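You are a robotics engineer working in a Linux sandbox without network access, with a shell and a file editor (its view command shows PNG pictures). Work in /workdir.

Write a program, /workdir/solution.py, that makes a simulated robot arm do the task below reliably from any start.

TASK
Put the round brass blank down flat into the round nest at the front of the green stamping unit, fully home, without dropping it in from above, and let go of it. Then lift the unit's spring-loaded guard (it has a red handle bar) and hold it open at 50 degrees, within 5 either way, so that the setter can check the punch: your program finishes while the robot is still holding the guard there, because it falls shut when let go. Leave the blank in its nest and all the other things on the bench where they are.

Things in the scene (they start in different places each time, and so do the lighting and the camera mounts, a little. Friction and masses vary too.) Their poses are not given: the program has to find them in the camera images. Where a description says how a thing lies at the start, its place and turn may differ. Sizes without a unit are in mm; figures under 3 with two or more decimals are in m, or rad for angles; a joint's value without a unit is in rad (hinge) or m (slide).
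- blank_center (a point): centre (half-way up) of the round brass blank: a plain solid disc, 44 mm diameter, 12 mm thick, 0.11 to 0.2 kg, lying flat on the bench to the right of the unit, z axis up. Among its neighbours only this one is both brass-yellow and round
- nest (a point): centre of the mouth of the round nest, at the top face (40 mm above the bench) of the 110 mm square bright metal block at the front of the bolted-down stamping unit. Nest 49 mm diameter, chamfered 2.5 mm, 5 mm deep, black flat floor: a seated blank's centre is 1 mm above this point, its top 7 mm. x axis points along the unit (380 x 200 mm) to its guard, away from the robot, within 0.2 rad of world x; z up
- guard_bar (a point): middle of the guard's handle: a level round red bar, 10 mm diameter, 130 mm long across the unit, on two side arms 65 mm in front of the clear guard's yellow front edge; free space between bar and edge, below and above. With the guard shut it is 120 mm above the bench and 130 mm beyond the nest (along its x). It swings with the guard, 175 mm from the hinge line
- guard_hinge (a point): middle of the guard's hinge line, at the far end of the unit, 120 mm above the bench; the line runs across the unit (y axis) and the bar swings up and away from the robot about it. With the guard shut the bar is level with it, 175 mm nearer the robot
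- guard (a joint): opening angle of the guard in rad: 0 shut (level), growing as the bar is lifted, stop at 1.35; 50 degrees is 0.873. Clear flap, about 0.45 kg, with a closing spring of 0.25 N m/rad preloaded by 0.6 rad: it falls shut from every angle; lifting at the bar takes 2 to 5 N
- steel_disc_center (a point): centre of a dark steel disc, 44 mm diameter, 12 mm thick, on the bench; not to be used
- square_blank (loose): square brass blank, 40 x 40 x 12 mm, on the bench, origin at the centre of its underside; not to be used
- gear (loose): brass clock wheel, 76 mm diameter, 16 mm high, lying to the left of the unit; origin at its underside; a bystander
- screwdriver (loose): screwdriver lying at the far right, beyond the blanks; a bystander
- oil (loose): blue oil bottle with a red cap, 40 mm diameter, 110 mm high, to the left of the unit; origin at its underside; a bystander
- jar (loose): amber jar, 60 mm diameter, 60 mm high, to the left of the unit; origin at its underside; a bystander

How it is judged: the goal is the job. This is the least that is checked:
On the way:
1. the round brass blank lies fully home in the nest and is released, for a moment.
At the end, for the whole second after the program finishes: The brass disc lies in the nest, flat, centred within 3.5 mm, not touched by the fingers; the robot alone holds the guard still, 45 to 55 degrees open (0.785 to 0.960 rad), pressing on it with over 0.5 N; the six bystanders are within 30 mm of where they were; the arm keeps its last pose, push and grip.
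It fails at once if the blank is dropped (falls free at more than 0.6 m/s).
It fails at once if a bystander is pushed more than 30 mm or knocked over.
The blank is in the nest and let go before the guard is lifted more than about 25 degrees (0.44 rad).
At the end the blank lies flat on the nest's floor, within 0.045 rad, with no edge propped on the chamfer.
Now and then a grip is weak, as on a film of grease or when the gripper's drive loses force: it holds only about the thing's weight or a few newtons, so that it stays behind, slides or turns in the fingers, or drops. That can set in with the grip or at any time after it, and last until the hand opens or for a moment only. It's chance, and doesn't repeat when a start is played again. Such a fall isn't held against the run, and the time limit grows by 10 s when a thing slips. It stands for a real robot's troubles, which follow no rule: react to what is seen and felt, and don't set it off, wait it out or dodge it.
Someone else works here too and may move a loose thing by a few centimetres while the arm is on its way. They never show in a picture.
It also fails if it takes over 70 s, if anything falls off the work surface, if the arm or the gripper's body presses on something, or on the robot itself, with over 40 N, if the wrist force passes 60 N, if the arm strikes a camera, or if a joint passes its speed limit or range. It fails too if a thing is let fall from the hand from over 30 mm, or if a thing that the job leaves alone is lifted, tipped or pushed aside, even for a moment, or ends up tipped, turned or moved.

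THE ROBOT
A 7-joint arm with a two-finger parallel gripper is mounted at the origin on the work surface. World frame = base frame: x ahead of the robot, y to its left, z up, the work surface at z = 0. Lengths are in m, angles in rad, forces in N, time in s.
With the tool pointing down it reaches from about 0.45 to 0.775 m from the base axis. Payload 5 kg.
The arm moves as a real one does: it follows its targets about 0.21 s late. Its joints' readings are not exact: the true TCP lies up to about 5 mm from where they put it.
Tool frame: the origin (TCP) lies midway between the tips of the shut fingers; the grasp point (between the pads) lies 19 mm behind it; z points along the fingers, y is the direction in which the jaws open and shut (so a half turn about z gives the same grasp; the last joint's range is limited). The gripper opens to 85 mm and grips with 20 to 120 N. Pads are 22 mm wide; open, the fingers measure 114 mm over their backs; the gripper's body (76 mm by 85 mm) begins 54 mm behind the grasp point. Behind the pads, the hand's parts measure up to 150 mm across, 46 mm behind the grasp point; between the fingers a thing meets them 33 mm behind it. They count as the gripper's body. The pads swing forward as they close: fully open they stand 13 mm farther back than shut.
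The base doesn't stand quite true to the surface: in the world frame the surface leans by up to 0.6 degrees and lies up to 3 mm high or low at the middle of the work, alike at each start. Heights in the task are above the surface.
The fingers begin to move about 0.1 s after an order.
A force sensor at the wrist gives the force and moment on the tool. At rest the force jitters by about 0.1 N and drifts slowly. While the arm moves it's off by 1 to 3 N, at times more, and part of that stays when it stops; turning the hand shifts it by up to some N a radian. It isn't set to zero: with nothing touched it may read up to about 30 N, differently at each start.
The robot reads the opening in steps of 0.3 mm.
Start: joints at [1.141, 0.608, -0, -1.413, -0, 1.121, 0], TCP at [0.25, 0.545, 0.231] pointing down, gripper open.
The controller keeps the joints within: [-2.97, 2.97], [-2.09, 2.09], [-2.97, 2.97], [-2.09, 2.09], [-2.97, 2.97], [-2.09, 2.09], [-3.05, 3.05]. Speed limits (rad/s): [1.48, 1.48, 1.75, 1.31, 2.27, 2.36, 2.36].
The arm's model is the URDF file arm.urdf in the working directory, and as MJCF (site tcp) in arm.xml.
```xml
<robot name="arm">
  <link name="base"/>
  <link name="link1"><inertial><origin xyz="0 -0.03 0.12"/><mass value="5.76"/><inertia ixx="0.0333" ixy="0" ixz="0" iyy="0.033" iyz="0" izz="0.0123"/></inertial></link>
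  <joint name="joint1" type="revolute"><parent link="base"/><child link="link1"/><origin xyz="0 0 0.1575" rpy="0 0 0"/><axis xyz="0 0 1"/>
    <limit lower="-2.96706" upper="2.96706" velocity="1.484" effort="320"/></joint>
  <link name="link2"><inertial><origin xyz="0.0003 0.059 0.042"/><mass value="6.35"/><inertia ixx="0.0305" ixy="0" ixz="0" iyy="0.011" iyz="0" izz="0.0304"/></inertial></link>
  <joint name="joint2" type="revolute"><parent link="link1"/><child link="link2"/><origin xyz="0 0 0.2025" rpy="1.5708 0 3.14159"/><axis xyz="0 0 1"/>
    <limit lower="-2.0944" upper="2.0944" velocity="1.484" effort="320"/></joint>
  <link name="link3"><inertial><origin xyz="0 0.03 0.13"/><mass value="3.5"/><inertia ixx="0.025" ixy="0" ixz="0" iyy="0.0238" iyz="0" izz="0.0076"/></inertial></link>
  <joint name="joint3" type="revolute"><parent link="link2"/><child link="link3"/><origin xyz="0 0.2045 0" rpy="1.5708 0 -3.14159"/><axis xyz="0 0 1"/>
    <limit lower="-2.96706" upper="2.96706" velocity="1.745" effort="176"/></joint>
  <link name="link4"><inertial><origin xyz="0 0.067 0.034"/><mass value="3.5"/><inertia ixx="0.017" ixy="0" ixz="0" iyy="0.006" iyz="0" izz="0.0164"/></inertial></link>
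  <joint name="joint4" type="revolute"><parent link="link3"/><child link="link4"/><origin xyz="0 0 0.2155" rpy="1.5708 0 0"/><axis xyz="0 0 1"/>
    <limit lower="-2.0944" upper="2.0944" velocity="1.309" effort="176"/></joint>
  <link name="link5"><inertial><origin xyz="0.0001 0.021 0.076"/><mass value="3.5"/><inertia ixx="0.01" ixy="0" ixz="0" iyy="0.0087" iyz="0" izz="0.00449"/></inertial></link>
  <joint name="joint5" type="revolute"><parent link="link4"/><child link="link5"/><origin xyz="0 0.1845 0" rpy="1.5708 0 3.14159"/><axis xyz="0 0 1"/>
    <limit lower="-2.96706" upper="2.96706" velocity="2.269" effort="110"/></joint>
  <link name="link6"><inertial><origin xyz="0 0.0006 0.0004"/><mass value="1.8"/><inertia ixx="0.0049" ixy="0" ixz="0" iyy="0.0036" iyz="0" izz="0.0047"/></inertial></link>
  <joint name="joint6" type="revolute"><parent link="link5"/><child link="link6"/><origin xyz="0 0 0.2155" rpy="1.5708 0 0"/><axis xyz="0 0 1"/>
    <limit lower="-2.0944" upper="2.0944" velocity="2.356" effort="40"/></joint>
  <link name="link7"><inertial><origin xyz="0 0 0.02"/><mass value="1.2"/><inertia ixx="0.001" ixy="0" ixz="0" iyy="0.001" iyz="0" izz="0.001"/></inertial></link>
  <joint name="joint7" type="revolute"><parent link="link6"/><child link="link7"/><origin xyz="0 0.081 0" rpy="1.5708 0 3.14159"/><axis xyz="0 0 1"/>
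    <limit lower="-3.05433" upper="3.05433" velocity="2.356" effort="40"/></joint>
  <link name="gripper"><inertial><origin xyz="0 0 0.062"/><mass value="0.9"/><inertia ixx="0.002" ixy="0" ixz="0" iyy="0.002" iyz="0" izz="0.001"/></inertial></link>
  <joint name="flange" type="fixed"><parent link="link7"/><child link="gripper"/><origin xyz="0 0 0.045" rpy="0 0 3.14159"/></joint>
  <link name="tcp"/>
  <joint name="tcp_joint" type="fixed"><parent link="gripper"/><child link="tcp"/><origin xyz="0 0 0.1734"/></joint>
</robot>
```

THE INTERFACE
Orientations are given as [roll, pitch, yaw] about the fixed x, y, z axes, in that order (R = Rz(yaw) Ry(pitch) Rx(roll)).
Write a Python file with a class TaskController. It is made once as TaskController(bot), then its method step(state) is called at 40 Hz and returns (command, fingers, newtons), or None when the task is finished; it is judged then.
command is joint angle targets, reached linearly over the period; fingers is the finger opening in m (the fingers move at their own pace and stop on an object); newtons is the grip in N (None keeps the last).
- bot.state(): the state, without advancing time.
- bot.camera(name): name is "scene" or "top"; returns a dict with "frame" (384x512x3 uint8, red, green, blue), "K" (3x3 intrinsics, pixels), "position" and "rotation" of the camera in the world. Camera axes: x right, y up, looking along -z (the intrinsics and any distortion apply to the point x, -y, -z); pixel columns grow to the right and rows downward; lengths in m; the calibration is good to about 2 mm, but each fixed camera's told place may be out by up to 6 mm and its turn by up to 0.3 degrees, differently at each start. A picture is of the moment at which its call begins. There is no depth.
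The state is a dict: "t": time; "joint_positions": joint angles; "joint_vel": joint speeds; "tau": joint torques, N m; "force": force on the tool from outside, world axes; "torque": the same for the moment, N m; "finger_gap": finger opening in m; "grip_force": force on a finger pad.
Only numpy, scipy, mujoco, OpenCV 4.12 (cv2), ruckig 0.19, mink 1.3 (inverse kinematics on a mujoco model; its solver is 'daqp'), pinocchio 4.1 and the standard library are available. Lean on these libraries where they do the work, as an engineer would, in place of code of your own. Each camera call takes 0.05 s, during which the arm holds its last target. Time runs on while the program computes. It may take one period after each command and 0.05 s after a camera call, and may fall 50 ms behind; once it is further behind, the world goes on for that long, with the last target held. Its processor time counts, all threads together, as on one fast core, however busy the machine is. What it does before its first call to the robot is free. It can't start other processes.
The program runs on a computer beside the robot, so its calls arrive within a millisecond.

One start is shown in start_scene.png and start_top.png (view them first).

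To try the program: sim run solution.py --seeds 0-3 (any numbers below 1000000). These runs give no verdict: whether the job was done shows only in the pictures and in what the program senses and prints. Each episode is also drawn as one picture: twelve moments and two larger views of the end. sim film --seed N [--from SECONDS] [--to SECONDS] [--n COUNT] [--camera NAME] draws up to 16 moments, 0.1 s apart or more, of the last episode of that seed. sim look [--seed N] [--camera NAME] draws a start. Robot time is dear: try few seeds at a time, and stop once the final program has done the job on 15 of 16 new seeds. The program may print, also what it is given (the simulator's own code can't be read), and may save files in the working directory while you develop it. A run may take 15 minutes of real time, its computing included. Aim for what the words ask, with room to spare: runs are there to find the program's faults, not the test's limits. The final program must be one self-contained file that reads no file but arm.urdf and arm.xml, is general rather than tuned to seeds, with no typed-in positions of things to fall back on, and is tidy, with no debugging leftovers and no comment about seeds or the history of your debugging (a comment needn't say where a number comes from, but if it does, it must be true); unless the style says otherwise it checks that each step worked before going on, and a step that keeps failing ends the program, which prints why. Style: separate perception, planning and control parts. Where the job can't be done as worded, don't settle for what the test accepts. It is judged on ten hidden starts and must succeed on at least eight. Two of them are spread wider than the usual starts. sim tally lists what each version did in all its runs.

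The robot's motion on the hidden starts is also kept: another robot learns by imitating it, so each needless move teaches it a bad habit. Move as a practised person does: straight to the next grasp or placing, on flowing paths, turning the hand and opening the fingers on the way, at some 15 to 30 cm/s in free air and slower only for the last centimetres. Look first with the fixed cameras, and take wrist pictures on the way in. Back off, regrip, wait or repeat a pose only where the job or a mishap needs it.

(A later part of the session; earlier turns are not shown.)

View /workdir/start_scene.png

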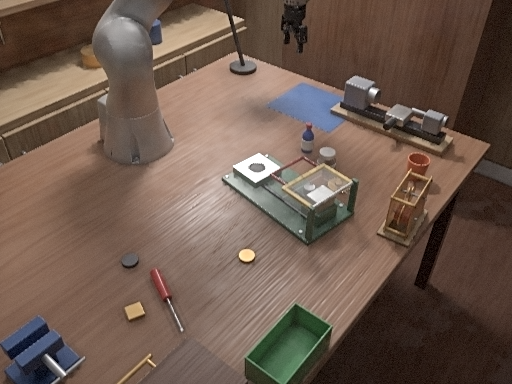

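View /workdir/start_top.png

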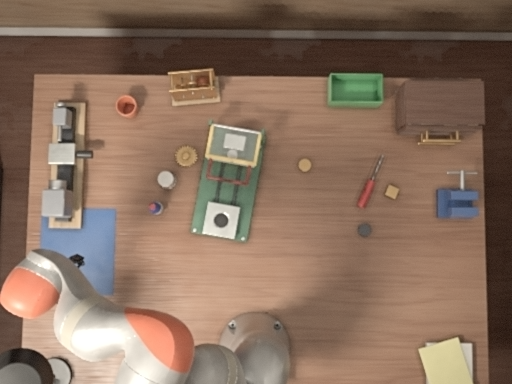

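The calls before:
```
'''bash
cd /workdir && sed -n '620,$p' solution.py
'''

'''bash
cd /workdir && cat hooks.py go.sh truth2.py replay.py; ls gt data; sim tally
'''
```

```text
    def sight_nest(self, view, rough):
        if rough is None or not self.take_in(
                view, lambda guess: at_height(guess["nest"], BLOCK_TOP), fit_nest(view, rough)):
            raise Failure(f"the {view.name} camera does not confirm the nest")

    def sight_blank(self, view, seen):
        self.take_in(view, lambda guess: at_height(guess["blank"], self.blank_level), seen)

    def place_blank(self, view, seen):
        """Forget where the blank was and take its place from this sighting."""
        top = resting_place(view, self.unit, seen.pixel)
        self.blank_level = top[2]
        self.belief.assign("blank", lambda _: top[:2], 0.05)
        self.sight_blank(view, seen)

    def behind_hand(self, view, hand):
        tcp = self.best.tcp(hand)
        return sum(finger_outlines(view, tcp, hand.axes, hand.gap, 0.003),
                   upper_hand_outlines(view, tcp, hand.axes, hand.gap))

    def find_blank(self, view, hand, centre, half):
        """Look for the blank and its neighbours anew. False if it is not to be seen.

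        From the side the square blank can pass for round, so what has not moved keeps its name.
        """
        def shows(point, seen, within):
            return np.linalg.norm(view.pixel(point) - seen.pixel) < within

        blobs = [(ripple, seen) for ripple, seen
                 in brass_blobs(view, self.unit, centre, half, self.behind_hand(view, hand))
                 if not any(shows(other, seen, 3) for other in self.other_brass)]
        if any(shows(self.blank, seen, 1) for _, seen in blobs):
            self.other_brass += [view.point(seen.pixel, BLANK_HEIGHT) for _, seen in blobs
                                 if not shows(self.blank, seen, 10)]
        elif blobs and blobs[0][0] < self.ROUND_ENOUGH:
            self.place_blank(view, blobs[0][1])
        else:
            return False
        self.clutter = clutter_near(view, self.blank)
        return True

    def sight_fingers(self, view, hand):
        self.take_in(view, lambda guess: guess.tcp(hand),
                     fit_fingers(view, self.backdrop, self.best.tcp(hand), hand))

    def sight_held_blank(self, view, hand):
        self.take_in(view, lambda guess: guess.held_top(hand), fit_held_blank(
            view, self.backdrop, self.best.tcp(hand), hand, self.best.held_top(hand)))

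    def doubt_height(self, name, by):
        self.belief.assign(name, lambda guess: guess[name], [0, 0, by])

    def fingertips_touched(self, hand):
        """False if the touch was too high or too low to have been beside the blank."""
        self.doubt_height("arm", 0.002)
        return self.belief.update(lambda guess: guess.tcp(hand)[2] + tip_setback(hand.gap),
                                  self.level_around_blank, 0.0002, gate=3.0)

    def blank_touched(self, hand, level):
        self.doubt_height("held", 0.002)
        self.belief.update(lambda guess: guess.held_top(hand)[2] - BLANK_HEIGHT, level, 0.0003)

    def blank_gripped(self, hand):
        """The jaws centre the blank between them and leave the rest of its place as it is."""
        def in_hand(guess):
            offset = at_height(guess["blank"], self.blank_level) - guess.tcp(hand)
            return hand.axes.T @ offset * [1, 0, 1]
        self.belief.assign("held", in_hand, [0.0006, 0.0004, 0.0003])

    def aim_spread(self, hand):
        """Covariance of the held blank's level offset from the nest."""
        return self.belief.spread_of(lambda guess: guess.held_top(hand)[:2] - guess["nest"])

    def seating_error(self, view, hand):
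        """How far the blank seems to lie from its seat; infinite if it is not there."""
        seat = at_height(self.best["nest"], NEST_FLOOR + BLANK_HEIGHT)
        seen = fit_blank(view, seat, self.behind_hand(view, hand), BLANK_HEIGHT - NEST_CHAMFER)
        if seen is None:
            return np.inf
        top = view.point(seen.pixel, seat[2])
        face = view.colours(circle(top, 0.012)[None])
        if np.median(brassiness(face)) < 0.025 and np.median(face[..., 1]) < 245:
            return np.inf
        return np.linalg.norm(top - seat)

    def guard_angle(self, view):
        angles = np.arange(-0.1, 1.4, 0.005)
        return peak_of(angles, guard_match(view, [self.unit], angles))


# ----------------------------------------------------------------------------------------
# Planning
# ----------------------------------------------------------------------------------------

INNER_REACH = 0.418  # the elbow's limit, with the tool pointing down
BAR_LEAN = 0.28      # hooks the near finger under the bar, so that friction need not carry it
TURN_RATE = 1.3


@dataclass
class Route:
    """Poses along a way, its top speed, and the length at its end that is to be crept."""
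    poses: np.ndarray
    speed: float
    creep: float = 0.0

    def __post_init__(self):
        steps = np.linalg.norm(np.diff(self.poses[:, :3], axis=0), axis=1) + 1e-9
        self.marks = np.concatenate([[0.0], np.cumsum(steps)])
        self.length = self.marks[-1]
        turning = np.linalg.norm(np.diff(self.poses[:, 3:], axis=0), axis=1) / steps
        self.speed = min(self.speed, TURN_RATE / max(turning.max(), 1e-9))

    def pose(self, distance):
        return np.array([np.interp(distance, self.marks, column) for column in self.poses.T])


def curve(corners):
    """A smooth line from the first corner to the last that cuts those in between."""
    degree = min(2, len(corners) - 1)
    knots = np.pad(np.linspace(0, 1, len(corners) - degree + 1), degree, mode="edge")
    return BSpline(knots, np.array(corners), degree)(np.linspace(0, 1, 200))


def route_along(points, start, goal, speed, turn=(0.0, 0.85), probe=0.0):
    """Follow the points, turning over the share `turn` of them, then creep `probe` down."""
    way = np.concatenate([[0.0], np.cumsum(np.linalg.norm(np.diff(points, axis=0), axis=1))])
    share = np.clip((way / (way[-1] + 1e-9) - turn[0]) / (turn[1] - turn[0]), 0, 1)[:, None]
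    poses = np.hstack([points, start[3:] + (goal[3:] - start[3:]) * share ** 2 * (3 - 2 * share)])
    if probe:
        poses = np.vstack([poses, poses[-1] - [0, 0, probe, 0, 0, 0]])
    return Route(poses, speed, probe)


def upright(position, heading):
    return np.concatenate([position, [0.0, 0.0, heading]])


def tool_turn(pose):
    return Rotation.from_rotvec([*pose[3:5], 0]) * Rotation.from_euler("ZYZ", [pose[5], np.pi, np.pi / 2])


def straight_route(start, goal, speed, probe=0.0):
    return route_along(curve([start[:3], goal[:3]]), start, goal, speed, (0.0, 1.0), probe)


def straightest(corners_via, start, goal, clearance=lambda points: np.inf):
    """The curve with the least sideways bow that keeps within reach and in the clear."""
    along = (goal - start)[:2]
    aside = direction(np.arctan2(along[1], along[0]) + np.pi / 2)
    inner = min(INNER_REACH, np.hypot(*start[:2]), np.hypot(*goal[:2]))
    options = []
    for bow in sorted(np.arange(-0.25, 0.255, 0.01), key=abs):
        points = curve(corners_via((start + goal) / 2 + bow * aside))
        margin = min(np.hypot(*points[:, :2].T).min() - inner + 0.001, clearance(points))
        if margin >= 0:
            return points
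        options.append((margin, points))
    return max(options, key=lambda option: option[0])[1]


def route_to_blank(start, goal):
    """Over whatever stands in between, and down onto the blank from above."""
    here, there = start[:3], goal[:3]
    distance = np.linalg.norm((there - here)[:2])
    if distance < 0.35:
        height = max(here[2], there[2] + 0.05)
        points = curve([here, at_height(here + 0.2 * (there - here), height),
                        at_height(there, height), there])
        return route_along(points, start, goal, 0.20, (0.0, 0.7))

    def corners(middle):
        last = there + 0.2 * (middle - there) / np.linalg.norm((middle - there)[:2])
        return [here, at_height(middle, 0.205), at_height(last, 0.19),
                at_height(there, 0.15), there]
    return route_along(straightest(corners, here, there), start, goal, 0.28)


def route_to_nest(start, goal, unit, probe):
    """Low over the bench and wide of the guard's handle, ending straight down."""
    here, there = start[:3], goal[:3]
    height = there[2] + 0.022

    def corners(middle):
        return [here, at_height(here, height - 0.01), at_height(middle, height),
                at_height(there, height), there]

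    def clearance(points):
        room = unit.guard_distance(points)
        return room.min() - min(KNUCKLE_HALF_SPAN + 0.025, room[0])
    return route_along(straightest(corners, here, there, clearance), start, goal, 0.25,
                       (0.1, 0.85), probe)


def bar_pose(estimate, unit, heading):
    """Pose in which the bar of the shut guard lies between the pads."""
    lean = -BAR_LEAN * unit.axes[:, 1]
    fingers = Rotation.from_rotvec(lean).apply(-UP)
    position = estimate.reading_for(unit.on_guard(0.0) + BAR_DEPTH * fingers)
    return np.concatenate([position, lean[:2], [nearest_heading(unit.yaw, heading)]])


def route_to_bar(start, goal):
    """Up off the blank, over the bar and down along the fingers."""
    here, there = start[:3], goal[:3]
    above = there - 0.075 * tool_turn(goal).as_matrix()[:, 2]
    points = curve([here, at_height(here, above[2] - 0.015), above, there])
    return route_along(points, start, goal, 0.18, (0.12, 0.8))


def route_with_guard(start, estimate, unit, from_angle, to_angle):
    """The bar's arc, carried on from where the hand is."""
    bar = unit.on_guard(np.linspace(from_angle, to_angle, 60))
    readings = np.array([estimate.reading_for(point) for point in bar])
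    return route_along(start[:3] + readings - readings[0], start, start, 0.12)


def finger_room(headings, blank, clutter, unit):
    """For each jaw heading, the room that the open hand has around the blank."""
    jaws = np.array([direction(heading) for heading in headings])
    across = np.cross(UP, jaws)

    def footprint(half_span, half_width):
        return blank + np.array([u * jaws + v * across for u in (-half_span, 0, half_span)
                                 for v in (-half_width, half_width)])

    finger_back = BLANK_OPENING / 2 + FINGER_THICKNESS
    room = unit.guard_distance(footprint(KNUCKLE_HALF_SPAN, KNUCKLE_HALF_WIDTH)).min(axis=0)
    if blank[2] < BLOCK_TOP:
        fingers = footprint(finger_back, PAD_HALF_WIDTH)
        room = np.minimum(room, unit.distance(fingers, BLOCK).min(axis=0))
    if blank[2] < PLATE_TOP + BLANK_HEIGHT / 2 and len(clutter):
        offsets = clutter - blank
        beyond = np.abs(offsets @ jaws.T) - finger_back
        beside = np.abs(offsets @ across.T) - PAD_HALF_WIDTH
        apart = np.hypot(beyond.clip(0), beside.clip(0)) + np.maximum(beyond, beside).clip(None, 0)
        room = np.minimum(room, apart.min(axis=0))
    return room


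def grasp_heading(wanted, blank, clutter, unit):
    """The heading nearest the wanted one that leaves the fingers room."""
    turns = np.radians(np.arange(-90, 90, 5))
    room = finger_room(wanted + turns, blank, clutter, unit)
    return wanted + turns[np.argmax(np.minimum(room, 0.012) - 0.003 * np.abs(turns))]


def next_aim(spread, misses):
    """Offset from the nest's supposed place most likely to drop in, given those that did not."""
    step, capture = 0.0005, NEST_RADIUS - BLANK_RADIUS
    offsets = np.moveaxis(np.mgrid[-24:25, -24:25], 0, -1) * step
    precision = np.linalg.inv(spread + 0.0015 ** 2 * np.eye(2))
    chance = (1 + np.einsum("...i,ij,...j", offsets, precision, offsets) / 4) ** -3
    for miss in misses:
        chance[np.linalg.norm(offsets - miss, axis=-1) < capture + step] = 0
    disc = (np.linalg.norm(offsets, axis=-1) < capture)[18:31, 18:31].astype(float)
    caught = cv2.filter2D(chance, -1, disc, borderType=cv2.BORDER_CONSTANT)
    return offsets[np.unravel_index(caught.argmax(), caught.shape)]


# ----------------------------------------------------------------------------------------
# Control
# ----------------------------------------------------------------------------------------

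CREEP_SPEED = 0.007  # the arm is stiff: a touch at this speed peaks near 25 N
TOUCH_FORCE, BUMP_FORCE = 3.0, 15.0


class Profile:
    """Jerk-limited motion of a few coordinates, starting at rest at zero."""

    def __init__(self, speed, acceleration, jerk):
        count = len(speed)
        self.ruckig = Ruckig(count, PERIOD)
        self.order, self.result = InputParameter(count), OutputParameter(count)
        self.order.current_position = self.order.target_position = [0.0] * count
        self.order.max_velocity = speed
        self.order.max_acceleration = acceleration
        self.order.max_jerk = jerk
        self.arrived = True

    @property
    def position(self):
        return np.array(self.order.current_position)

    @property
    def time_left(self):
        return self.result.trajectory.duration - self.result.time

    def head_for(self, position, velocity=0.0):
        self.order.target_position = list(position)
        self.order.target_velocity = [velocity] * len(position)
        self.arrived = False

    def advance(self):
        if not self.arrived:
            self.arrived = self.ruckig.update(self.order, self.result) != Result.Working
            self.result.pass_to_input(self.order)


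class Move:
    """Progress along a route, whose end can be trimmed while under way."""

    def __init__(self, route):
        self.route, self.creeping = route, False
        self.progress = Profile([route.speed], [0.45], [4.0])
        self.progress.head_for([route.length - route.creep], CREEP_SPEED if route.creep else 0.0)
        self.trim = Profile([0.2] * 3 + [1.0] * 3, [1.0] * 3 + [5.0] * 3, [12.0] * 3 + [50.0] * 3)

    @property
    def left(self):
        """Way left to the goal, where any creeping begins."""
        return self.route.length - self.route.creep - self.progress.position[0]

    @property
    def done(self):
        return self.progress.arrived and self.trim.arrived

    def trim_for(self, goal):
        return goal - self.route.pose(self.route.length - self.route.creep)

    def steer_to(self, goal):
        self.trim.head_for(self.trim_for(goal))

    def can_steer_to(self, goal):
        """Whether all but a harmless rest of the change would be made before the end."""
        change = np.abs(self.trim_for(goal) - self.trim.position) - ([0.008] * 3 + [0.1] * 3)
        needed = np.max(change / self.trim.order.max_velocity)
        return needed < 0 or needed + 0.3 < self.progress.time_left

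    def advance(self):
        self.progress.advance()
        self.trim.advance()
        if self.progress.arrived and self.route.creep and not self.creeping:
            self.creeping = True
            self.progress.order.max_velocity = [CREEP_SPEED]
            self.progress.head_for([self.route.length])
        return self.route.pose(self.progress.position[0]) + self.trim.position
< truncated lines 339-395 >
....pose[:3] += (1 - lead) * (self.hand.position - self.give - self.pose[:3]) + back_off

    def comply(self, unloaded, stiff_along):
        """Give way to forces beyond the sensor's wander, except along one direction."""
        load = self.state["force"] - unloaded
        load -= stiff_along * (load @ stiff_along)
        size = np.linalg.norm(load) + 1e-9
        excess = load / size * np.clip(size - 3.0, 0, 25)
        self.drift += 0.0005 * excess * PERIOD
        self.give = self.drift + 0.00007 * excess

    def command(self):
        self.reach.set_target(mink.SE3.from_rotation_and_translation(
            mink.SO3.from_matrix(tool_turn(self.pose).as_matrix()), self.pose[:3] + self.give))
        for _ in range(3):
            rates = mink.solve_ik(self.ordered, [self.reach, self.elbow_up], PERIOD, "daqp",
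                                  damping=1e-4, limits=self.limits)
            self.ordered.integrate_inplace(rates, PERIOD)
        return self.ordered.q.copy(), self.opening, self.grip


# ----------------------------------------------------------------------------------------
# The task
# ----------------------------------------------------------------------------------------

TRIES = 5


class TaskController:
    """The steps are generators: each `yield` lets one control period pass."""

    def __init__(self, bot):
        self.arm, self.eyes = Arm(), Perception(bot)
        self.watch = None  # check that runs every period and raises a Mishap
        self.picks = 0
        self.steps = self.job()

    def step(self, state):
        self.arm.sense(state)
        try:
            next(self.steps)
        except StopIteration:
            return None
        except (Failure, Mishap) as reason:
            self.report(f"giving up: {reason}")
            return None
        return self.arm.command()

    def report(self, message):
        print(f"{self.arm.state['t']:.1f} s: {message}")

    def job(self):
        self.eyes.survey()
        yield from self.persist(self.load_blank, self.look_for_blank, "loading the blank")
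        yield from self.reach_bar()
        yield from self.persist(self.open_guard, self.return_to_bar, "opening the guard")

    def persist(self, attempt, recover, what):
        for tried in range(TRIES):
            try:
                if tried:
                    yield from recover()
                yield from attempt()
                return
            except Mishap as mishap:
                self.report(mishap)
                self.watch = None
                if self.arm.move:
                    self.arm.stop(lead=0.6)
        raise Failure(f"{what} failed {TRIES} times")

    # Moving and looking

    def tick(self):
        self.arm.advance()
        yield
        if self.watch:
            self.watch()

    def wait_until(self, condition, at_most):
        for _ in range(round(at_most / PERIOD)):
            if condition():
                break
            yield from self.tick()

    def check_no_bump(self):
        arm = self.arm
        force = np.linalg.norm(arm.contact)
        if force > BUMP_FORCE:
            arm.stop(back_off=0.003 * arm.contact / force)
            raise Mishap("the hand bumped into something")

    def travel(self, until_left=-np.inf):
        """Go on with the move, through what should be free air."""
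        while not self.arm.move.done and self.arm.move.left > until_left:
            yield from self.tick()
            self.check_no_bump()

    def arrive(self):
        """Finish the move and let the hand all but catch up."""
        yield from self.travel()
        while self.arm.lag > 0.002 and not self.arm.still:
            yield from self.tick()
            self.check_no_bump()

    def shift(self, goal, speed):
        """A short straight move that may start in contact; ends as the hand nears the goal."""
        arm = self.arm
        arm.start(straight_route(arm.pose, goal, speed))
        yield from self.wait_until(lambda: arm.move.done and arm.lag < 0.002, 3.0)

    def feel_down(self):
        """Finish the move and creep on to a touch. Returns the hand as it was then."""
        arm = self.arm
        while not arm.move.done:
            yield from self.tick()
            if arm.contact[2] > TOUCH_FORCE:
                arm.stop(back_off=0.0004 * UP)
                return arm.hand
        raise Mishap("nothing was felt where there should be a surface")

    def glance(self):
        """Take a picture. It holds the target for two periods; one is made up on each side."""
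        self.arm.advance()
        yield from self.tick()
        hand, view = self.arm.hand, self.eyes.picture()
        self.arm.advance()
        yield from self.tick()
        return view, hand

    def close_fingers(self, opening, grip, each_period=lambda: None):
        """Close the fingers and wait until they have stopped."""
        arm = self.arm
        arm.opening, arm.grip = opening, grip
        gaps = deque(maxlen=4)
        for period in range(round(1.5 / PERIOD)):
            yield from self.tick()
            each_period()
            gaps.append(arm.hand.gap)
            if period > 10 and np.ptp(gaps) < 0.0004:
                break

    # The blank

    def load_blank(self):
        yield from self.reach_blank()
        self.picks += 1
        if self.picks > 2:
            yield from self.feel_beside_blank()
        yield from self.grip_blank()
        yield from self.seat_blank()
        yield from self.leave_blank()

    def grasp_pose(self, heading):
        """Pose at which the fingers, once closed, grip the upper half of the blank."""
        blank = self.eyes.blank
        tcp = blank + (GRIP_HEIGHT - BLANK_HEIGHT - tip_setback(2 * BLANK_RADIUS)) * UP
        return upright(self.eyes.best.reading_for(tcp), heading)

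    def reach_blank(self):
        """Go to the blank, keeping an eye on it, its neighbours and the fingers on the way."""
        arm, eyes = self.arm, self.eyes
        wanted = arm.easy_heading(eyes.heading_across_view(eyes.blank), eyes.blank)
        heading = grasp_heading(wanted, eyes.blank, eyes.clutter, eyes.unit)
        arm.opening = BLANK_OPENING
        arm.start(route_to_blank(arm.pose, self.grasp_pose(heading)))
        stay_above, in_sight = np.zeros(6), True
        for way_left in (0.30, 0.20, 0.14, 0.08, 0.025):
            if arm.move.left < way_left - 0.015:
                continue
            yield from self.travel(way_left)
            view, hand = yield from self.glance()
            in_sight = eyes.find_blank(view, hand, eyes.blank, 0.08)
            if finger_room([heading], eyes.blank, eyes.clutter, eyes.unit)[0] < 0.003:
                heading = grasp_heading(heading, eyes.blank, eyes.clutter, eyes.unit)
            if way_left < 0.15:
                eyes.sight_fingers(view, hand)
            if not arm.move.can_steer_to(self.grasp_pose(heading) + stay_above):
                stay_above[2] = 0.02
            arm.move.steer_to(self.grasp_pose(heading) + stay_above)
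        if not in_sight:
            raise Mishap("the blank is no longer where it was")
        if stay_above.any():
            yield from self.travel()
            arm.start(straight_route(arm.pose, self.grasp_pose(heading), 0.1))
        yield from self.arrive()

    def feel_beside_blank(self):
        """Touch down with the open fingers, in case the height is not what it should be."""
        arm = self.arm
        arm.start(straight_route(arm.pose, arm.pose - [0, 0, 0.001, 0, 0, 0], 0.02, probe=0.016))
        hand = yield from self.feel_down()
        if not self.eyes.fingertips_touched(hand):
            raise Mishap("the fingers came down on something")
        yield from self.shift(self.grasp_pose(arm.pose[5]), 0.08)

    def grip_blank(self):
        arm, eyes = self.arm, self.eyes
        yield from self.close_fingers(BLANK_SQUEEZE, BLANK_GRIP)
        if not 0.039 < arm.hand.gap < 0.048:
            raise Mishap(f"the fingers closed to {1000 * arm.hand.gap:.0f} mm, not on the blank")
        if arm.state["grip_force"] < BLANK_GRIP / 2:
            raise Mishap("the grip on the blank is weak")
        eyes.blank_gripped(arm.hand)

    def check_blank_held(self):
        if self.arm.hand.gap < 0.038:
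            raise Mishap("the blank slipped out of the fingers")

    def pose_over_nest(self, heading, clearance, offset=(0.0, 0.0)):
        """Pose with the held blank's underside `clearance` above the block."""
        best = self.eyes.best
        top = at_height(best["nest"] + offset, BLOCK_TOP + BLANK_HEIGHT + clearance)
        held = tool_turn(upright(top, heading)).apply(best["held"])
        return upright(best.reading_for(top - held), heading)

    def seat_blank(self):
        """Carry the blank to the nest and lower it until it stands on the floor."""
        arm, eyes = self.arm, self.eyes
        hover, unit = 0.003, eyes.unit
        heading = arm.easy_heading(eyes.heading_across_view(unit.origin), unit.origin)
        self.watch = self.check_blank_held
        arm.start(route_to_nest(arm.pose, self.pose_over_nest(heading, hover), unit,
                                probe=hover + NEST_DEPTH + 0.007))
        lift_off = arm.hand.position[2] + 0.001  # until then the blank presses on the bench
        yield from self.wait_until(lambda: arm.hand.position[2] > lift_off, 0.5)
        for way_left in (0.20, 0.13, 0.035):
            if arm.move.left > way_left:
                yield from self.travel(way_left)
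                eyes.sight_held_blank(*(yield from self.glance()))
                arm.move.steer_to(self.pose_over_nest(heading, hover))
        hand = yield from self.feel_down()
        if eyes.best.held_top(hand)[2] - BLANK_HEIGHT > NEST_FLOOR + 0.4 * NEST_DEPTH:
            self.report("the blank stopped short of the nest's floor")
            yield from self.feel_for_nest(hand)
        self.watch = None

    def feel_for_nest(self, first):
        """Try the likeliest other places until one is deeper than another by the nest's depth."""
        arm, eyes = self.arm, self.eyes
        eyes.blank_touched(first, BLOCK_TOP)
        touches = [first]
        for _ in range(TRIES + 1):
            levels = [touch.position[2] for touch in touches]
            lifted = arm.pose.copy()
            lifted[2] = max(levels) + 0.003
            yield from self.shift(lifted, 0.05)
            if np.ptp(levels) > 0.7 * NEST_DEPTH:
                goal = upright(touches[np.argmin(levels)].position, arm.pose[5])
            else:
                eyes.sight_held_blank(*(yield from self.glance()))
                misses = [eyes.best.held_top(touch)[:2] - eyes.best["nest"] for touch in touches]
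                goal = self.pose_over_nest(arm.pose[5], 0.0, next_aim(eyes.aim_spread(first), misses))
            goal[2] = lifted[2]
            arm.start(straight_route(arm.pose, goal, 0.05, probe=0.003 + NEST_DEPTH + 0.007))
            touches.append((yield from self.feel_down()))
            if max(levels) - touches[-1].position[2] > 0.7 * NEST_DEPTH:
                return
        raise Mishap("the blank does not go into the nest")

    def leave_blank(self):
        """Let go and set off for the guard's bar, checking the seat on the way up."""
        arm, eyes = self.arm, self.eyes
        arm.opening = RELEASE_OPENING
        yield from self.wait_until(lambda: arm.hand.gap > 0.046, 1.0)
        arm.start(route_to_bar(arm.pose, bar_pose(eyes.best, eyes.unit, arm.pose[5])))
        yield from self.travel(arm.move.left - 0.085)
        if eyes.seating_error(*(yield from self.glance())) > SEAT_TOLERANCE:
            raise Mishap("the blank is not lying in its seat")

    def look_for_blank(self):
        """Open the hand, get it out of the way and see where the blank has got to."""
        arm, eyes = self.arm, self.eyes
        arm.opening = BLANK_OPENING
        yield from self.wait_until(lambda: arm.hand.gap > 0.046, 1.0)
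        for height, half in ((eyes.level_around_blank + 0.05, 0.20), (0.18, 0.45)):
            if arm.pose[2] < height:
                yield from self.shift(upright(at_height(arm.pose, height), arm.pose[5]), 0.2)
            view, hand = yield from self.glance()
            if eyes.find_blank(view, hand, hand.position, half):
                return
        raise Mishap("the blank is not to be seen")

    # The guard

    def reach_bar(self):
        self.arm.opening = BAR_OPENING
        yield from self.arrive()

    def check_bar_held(self):
        if not 0.004 < self.arm.hand.gap < 0.016:
            raise Mishap("the bar is not held between the pads")

    def open_guard(self):
        arm, eyes = self.arm, self.eyes
        unloaded = arm.free_force.copy()
        yield from self.close_fingers(0.0, BAR_GRIP,
                                      lambda: arm.comply(unloaded, arm.hand.axes[:, 2]))
        self.check_bar_held()
        self.watch = self.check_bar_held
        angle = 0.0
        for _ in range(3):
            yield from self.swing_guard(angle, GUARD_ANGLE, unloaded)
            view, _ = yield from self.glance()
            angle = eyes.guard_angle(view)
            if abs(angle - GUARD_ANGLE) < np.radians(2.5):
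                yield from self.wait_until(lambda: arm.still, 1.0)
                self.report(f"blank seated, guard held at {np.degrees(angle):.1f} degrees")
                return
            if abs(angle - GUARD_ANGLE) > np.radians(10):
                break
        raise Mishap(f"the guard stands at {np.degrees(angle):.0f} degrees")

    def carried_angle(self):
        """The guard's angle if its bar were in the middle of the pads."""
        hand, unit = self.arm.hand, self.eyes.unit
        bar = self.eyes.best.tcp(hand) - BAR_DEPTH * hand.axes[:, 2]
        x, _, z = (bar - unit.on_guard(0.0, reach=0.0)) @ unit.axes
        return np.arctan2(z, -x)

    def swing_guard(self, from_angle, to_angle, unloaded):
        """Follow the bar's arc, giving way to any force that is not along it."""
        arm, unit = self.arm, self.eyes.unit
        arm.start(route_with_guard(arm.pose, self.eyes.best, unit, from_angle, to_angle))
        while not arm.move.done or arm.lag > 0.003:
            yield from self.tick()
            if np.linalg.norm(arm.state["force"] - unloaded) > 48:
                arm.stop()
                raise Mishap("the guard does not swing freely")
            angle = self.carried_angle()
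            arm.comply(unloaded, unit.axes @ [np.sin(angle), 0, np.cos(angle)])

    def return_to_bar(self):
        """Lower the guard if it still rests on a finger, and open the hand around its bar."""
        arm = self.arm
        if arm.hand.gap < 0.004:
            arm.opening = BAR_OPENING
        yield from self.wait_until(lambda: arm.lag < 0.002, 1.0)
        yield from self.swing_guard(self.carried_angle(), 0.0, arm.free_force.copy())
        arm.opening = BAR_OPENING
        yield from self.wait_until(lambda: arm.hand.gap > BAR_OPENING - 0.003, 1.0)
```

```text

# ---- development hooks ----
import pickle as _pk, time as _tm, sys as _sys
np.set_printoptions(precision=1,suppress=True,linewidth=200)
_L={'ticks':[],'pics':[],'upd':[],'ev':[],'touch':[]};_C=[None]
def _t(): return _C[0].arm.state['t']
_up=Belief.update
def _up2(s,model,meas,noise,gate=5.):
    n=_sys._getframe(1).f_code.co_name
    if n=='take_in': n=_sys._getframe(2).f_code.co_name
    e=np.atleast_1d(model(s.best));r=meas-e;ok=_up(s,model,meas,noise,gate)
    _L['upd'].append((_t(),n,r,ok,s.best.values.copy()))
    if len(r)==1 or np.abs(r).max()>.02: _L['ev'].append('%.1f %s %s~%.2f%s'%(_t(),n.replace('sight_','')[:4],','.join('%.2f'%x for x in r*(1e3 if len(r)==1 else 1)),np.max(noise),'' if ok else ' REJ'))
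    return ok
Belief.update=_up2
_dh=Perception.doubt_height
def _dh2(s,n,b): _L['ev'].append('DOUBT '+n);_dh(s,n,b)
Perception.doubt_height=_dh2
_pic=Perception.picture
def _pic2(s,name='scene'):
    v=_pic(s,name);_L['pics'].append((_t(),name,v.frame.astype('u1'),_C[0].arm.hand,s.best.values.copy()));return v
Perception.picture=_pic2
_se=Perception.seating_error
def _se2(s,v,h):
    e=_se(s,v,h);seat=at_height(s.best['nest'],.047);p=fit_blank(v,seat,(),.0095).pixel;_L['ev'].append('SEAT %.1f %s'%(e*1e3,(v.point(p,.047)-seat)[:2]*1e3));return e
Perception.seating_error=_se2
_Base=TaskController
class TaskController(_Base):
    def __init__(s,bot): super().__init__(bot);_C[0]=s
    def feel_down(s):
        h=yield from super().feel_down();_L['touch'].append(_t());b=s.eyes.best
        _L['ev'].append('TOUCH %.1f above floor %.2f off %s'%(_t(),(b.held_top(h)[2]-.047)*1e3,(b.held_top(h)[:2]-b['nest'])*1e3));return h
    def step(s,st):
        t=_tm.process_time()
        try: r=super().step(st)
        except Exception:
            import traceback;traceback.print_exc();r=None
        a=s.arm;_L['ticks'].append(dict(st,tcp=a.hand.position,pose=a.pose.copy(),give=a.give.copy(),cpu=_tm.process_time()-t,opening=a.opening))
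        if r is None:
            e=s.eyes;_L.update(told=e.told,backdrop=e.backdrop,yaw=e.yaw,values=e.best.values)
            _pic2(e);_pk.dump(_L,open('data/last_%d.pkl'%round(e.told['top'][1][0]*1e6),'wb'))
            T=_L['ticks'];W=np.array([np.r_[k['force'],k['torque']] for k in T]);tt=np.array([k['t'] for k in T])
            if _L['touch']:
                tc=_L['touch'][-1];D=W[(tt>tc-.9)&(tt<tc-.05)].mean(0)-W[(tt>tc+.25)&(tt<tc+.5)].mean(0);_L['ev'].append('weight %.1f off %s'%(D[2],np.round(np.array([-D[4],D[3]])/D[2]*1e3,1)))
                g=np.array([k['finger_gap'] for k in T]);i=np.argmax((tt>tc)&(g<.036));F=np.linalg.norm(W[i:,:3]-W[i,:3],axis=1);_L['ev'].append('barF close %s max %.0f end %.0f gap %.1f kin %.1f'%(W[min(i+12,len(W)-1),:3]-W[i,:3],F.max(),F[-1],g[-1]*1e3,np.degrees(s.carried_angle())))
            print(' | '.join(_L['ev']));print('id',round(e.told['top'][1][0]*1e6),'nest',e.best['nest']*1e3,'blank',e.blank*1e3,'arm',e.best['arm']*1e3,'held',e.best['held']*1e3,'cpu',np.sort([k['cpu'] for k in T])[::-1][:4]*1e3)
        return r
cat solution.py hooks.py $2 > dev_run.py; sim run dev_run.py --seeds $1

class TaskController(TaskController):
    def job(s):
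        s.eyes.survey();e=s.eyes;a=s.arm
        def load():
            yield from s.reach_blank();yield from s.grip_blank();yield from s.seat_blank()
        yield from s.persist(load,s.look_for_blank,'loading')
        c=a.pose.copy();c[2]+=.0006;yield from s.shift(c,.05);yield from s.wait_until(lambda:False,.3);out=[];f0=a.state['force'].copy()
        for d in (direction(c[5]+np.pi/2),direction(c[5])):
            d=d*np.sign(d[0]);lim=[]
            for sg in (1,-1):
                a.move=None
                for _ in range(120):
                    a.pose[:3]+=sg*d*.007*PERIOD;yield
                    if -(a.state['force']-f0)@d*sg>4:break
                lim.append((a.hand.position-c[:3])@d);a.stop()
            out.append('aim %.1f (gap %.1f)'%(-sum(lim)*500,(lim[0]-lim[1])*1e3));p=c.copy();p[:3]+=d*sum(lim)/2;yield from s.shift(p,.05);c=p
        _L['centre']=Hand(c[:3].copy(),a.hand.axes,.044)
        _L['ev'].append('WALLS towards camera %s, across %s'%tuple(out))
        yield from s.leave_blank()
from viz import *
np.set_printoptions(precision=1,suppress=True,linewidth=220)
AIM={'374848':(-.2,-.2),'386228':(-.4,-2.5),'391552':(-2.1,0),'374831':(-.2,0),'404063':(.5,-.3)}
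def G(id): return U(open(f'gt/last_{id}.pkl','rb')).load()
class Run:
    def __init__(s,id):
        s.id=id;s.d=d=G(id);T=d['ticks'];s.T={round(l['t'],3):l for l in T}
        tg=[l for l in T if l['grip_force']>35][3];s.tg=tg['t'];s.qg=tg['joint_positions']
        s.pre=[p for p in d['pics'][2:] if p[0]<s.tg];s.held=[p for p in d['pics'] if s.tg<p[0]<d['touch'][0]]
        s.grasp=S.Hand(tg['tcp'],axes(tg['joint_positions']),.0416);l=s.T[round(d['touch'][-1],3)];ax=axes(l['joint_positions']);s.qn=l['joint_positions']
        s.ac=ax[:,1]*np.sign(ax[0,1]);s.al=ax[:,0]*np.sign(ax[0,0])
        s.centre=S.Hand(d['centre'].position if 'centre' in d else l['tcp']-1e-3*(AIM[id][0]*s.ac+AIM[id][1]*s.al),ax,.0416)
    def camera(s,n): K,p,R=s.d['told'][n];return dict(frame=s.d['pics'][n=='scene'][2],K=K,position=p,rotation=Rot.from_matrix(R).as_euler('xyz'))
    def err(s,P): e=P.best.held_top(s.centre)-S.at_height(P.best['nest'],0);return -np.array([e@s.ac,e@s.al])*1e3
import mujoco
_m=mujoco.MjModel.from_xml_path('arm.xml');_d=mujoco.MjData(_m)
def axes(q): _d.qpos[:]=q;mujoco.mj_forward(_m,_d);return _d.site_xmat[0].reshape(3,3).copy()
def jac(q): axes(q);J=np.zeros((3,7));mujoco.mj_jacSite(_m,_d,J,None,0);return J
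IDS=[f[8:-4] for f in sorted(glob.glob('gt/last_*.pkl')) if f[8:-4] not in('383151','404554')]
RUNS=[Run(i) for i in IDS]
def play(r,fing=slice(-3,None),held=True,hook=None):
    P=S.Perception(r);P.survey()
    for k,(t,n,fr,h,_) in enumerate(r.pre):
        v=P.view(n,fr);P.find_blank(v,h,P.blank,.08)
        if k in range(len(r.pre))[fing]: P.sight_fingers(v,h)
    P.blank_gripped(r.grasp)
    if held:
        for t,n,fr,h,_ in r.held: P.sight_held_blank(P.view(n,fr),h)
    return P
def show(name,**k):
    E=np.array([r.err(play(r,**k)) for r in RUNS]);print(name,'\n across',E[:,0],'\n along ',E[:,1],'rms',np.sqrt((E**2).mean(0)).round(2).tolist(),'mean',E.mean(0))
if __name__=='__main__':
    print(IDS);show('as run');show('no held',held=False);show('all fingers',fing=slice(None));show('all fingers, no held',fing=slice(None),held=False)
data:
exp.pkl
exp0.pkl
exp2.pkl
last_359705.pkl
last_369901.pkl
last_370478.pkl
last_371207.pkl
last_374831.pkl
last_374848.pkl
last_381736.pkl
last_383151.pkl
last_386228.pkl
last_391552.pkl
last_396501.pkl
last_401166.pkl
last_401600.pkl
last_404063.pkl
last_404554.pkl

gt:
last_369901.pkl
last_371207.pkl
last_374831.pkl
last_374848.pkl
last_381736.pkl
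last_383151.pkl
last_386228.pkl
last_391552.pkl
last_396501.pkl
last_401166.pkl
last_404063.pkl
last_404554.pkl
version 1, probe.py: 2 runs, on seeds 0-1; peak wrist force 0 N, highest fall 0 mm, largest shift of a thing to be left alone 0 mm
version 2, probe.py: 24 runs, on seeds 0-23; peak wrist force 0 N, highest fall 0 mm, largest shift of a thing to be left alone 0 mm
version 3, exp1.py: 1 runs, on seeds 0; peak wrist force 42 N, highest fall 0 mm, largest shift of a thing to be left alone 0 mm
version 4, exp2.py: 1 runs, on seeds 0; peak wrist force 24 N, highest fall 0 mm, largest shift of a thing to be left alone 0 mm
version 5, dev_run.py: 1 runs, on seeds 0; peak wrist force 42 N, highest fall 0 mm, largest shift of a thing to be left alone 0 mm
version 6, dev_run.py: 4 runs, on seeds 0-3; peak wrist force 30 N, highest fall 0 mm, largest shift of a thing to be left alone 0 mm
version 7, dev_run.py: 4 runs, on seeds 1,3-5; peak wrist force 28 N, highest fall 0 mm, largest shift of a thing to be left alone 0 mm
version 8, cal_run.py: 1 runs, on seeds 5; peak wrist force 31 N, highest fall 0 mm, largest shift of a thing to be left alone 0 mm
version 9, dev_run.py: 4 runs, on seeds 3-4,6,11; peak wrist force 31 N, highest fall 0 mm, largest shift of a thing to be left alone 0 mm
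version 10, dev_run.py: 6 runs, on seeds 3-4,6-8,11; peak wrist force 24 N, highest fall 0 mm, largest shift of a thing to be left alone 0 mm
version 11, dev_run.py: 5 runs, on seeds 1,4,8,11,14; peak wrist force 26 N, highest fall 0 mm, largest shift of a thing to be left alone 0 mm
version 12, dev_run.py: 7 runs, on seeds 10,12,15,19,21-23; peak wrist force 31 N, highest fall 0 mm, largest shift of a thing to be left alone 0 mm
The program as it stands hasn't run.
```

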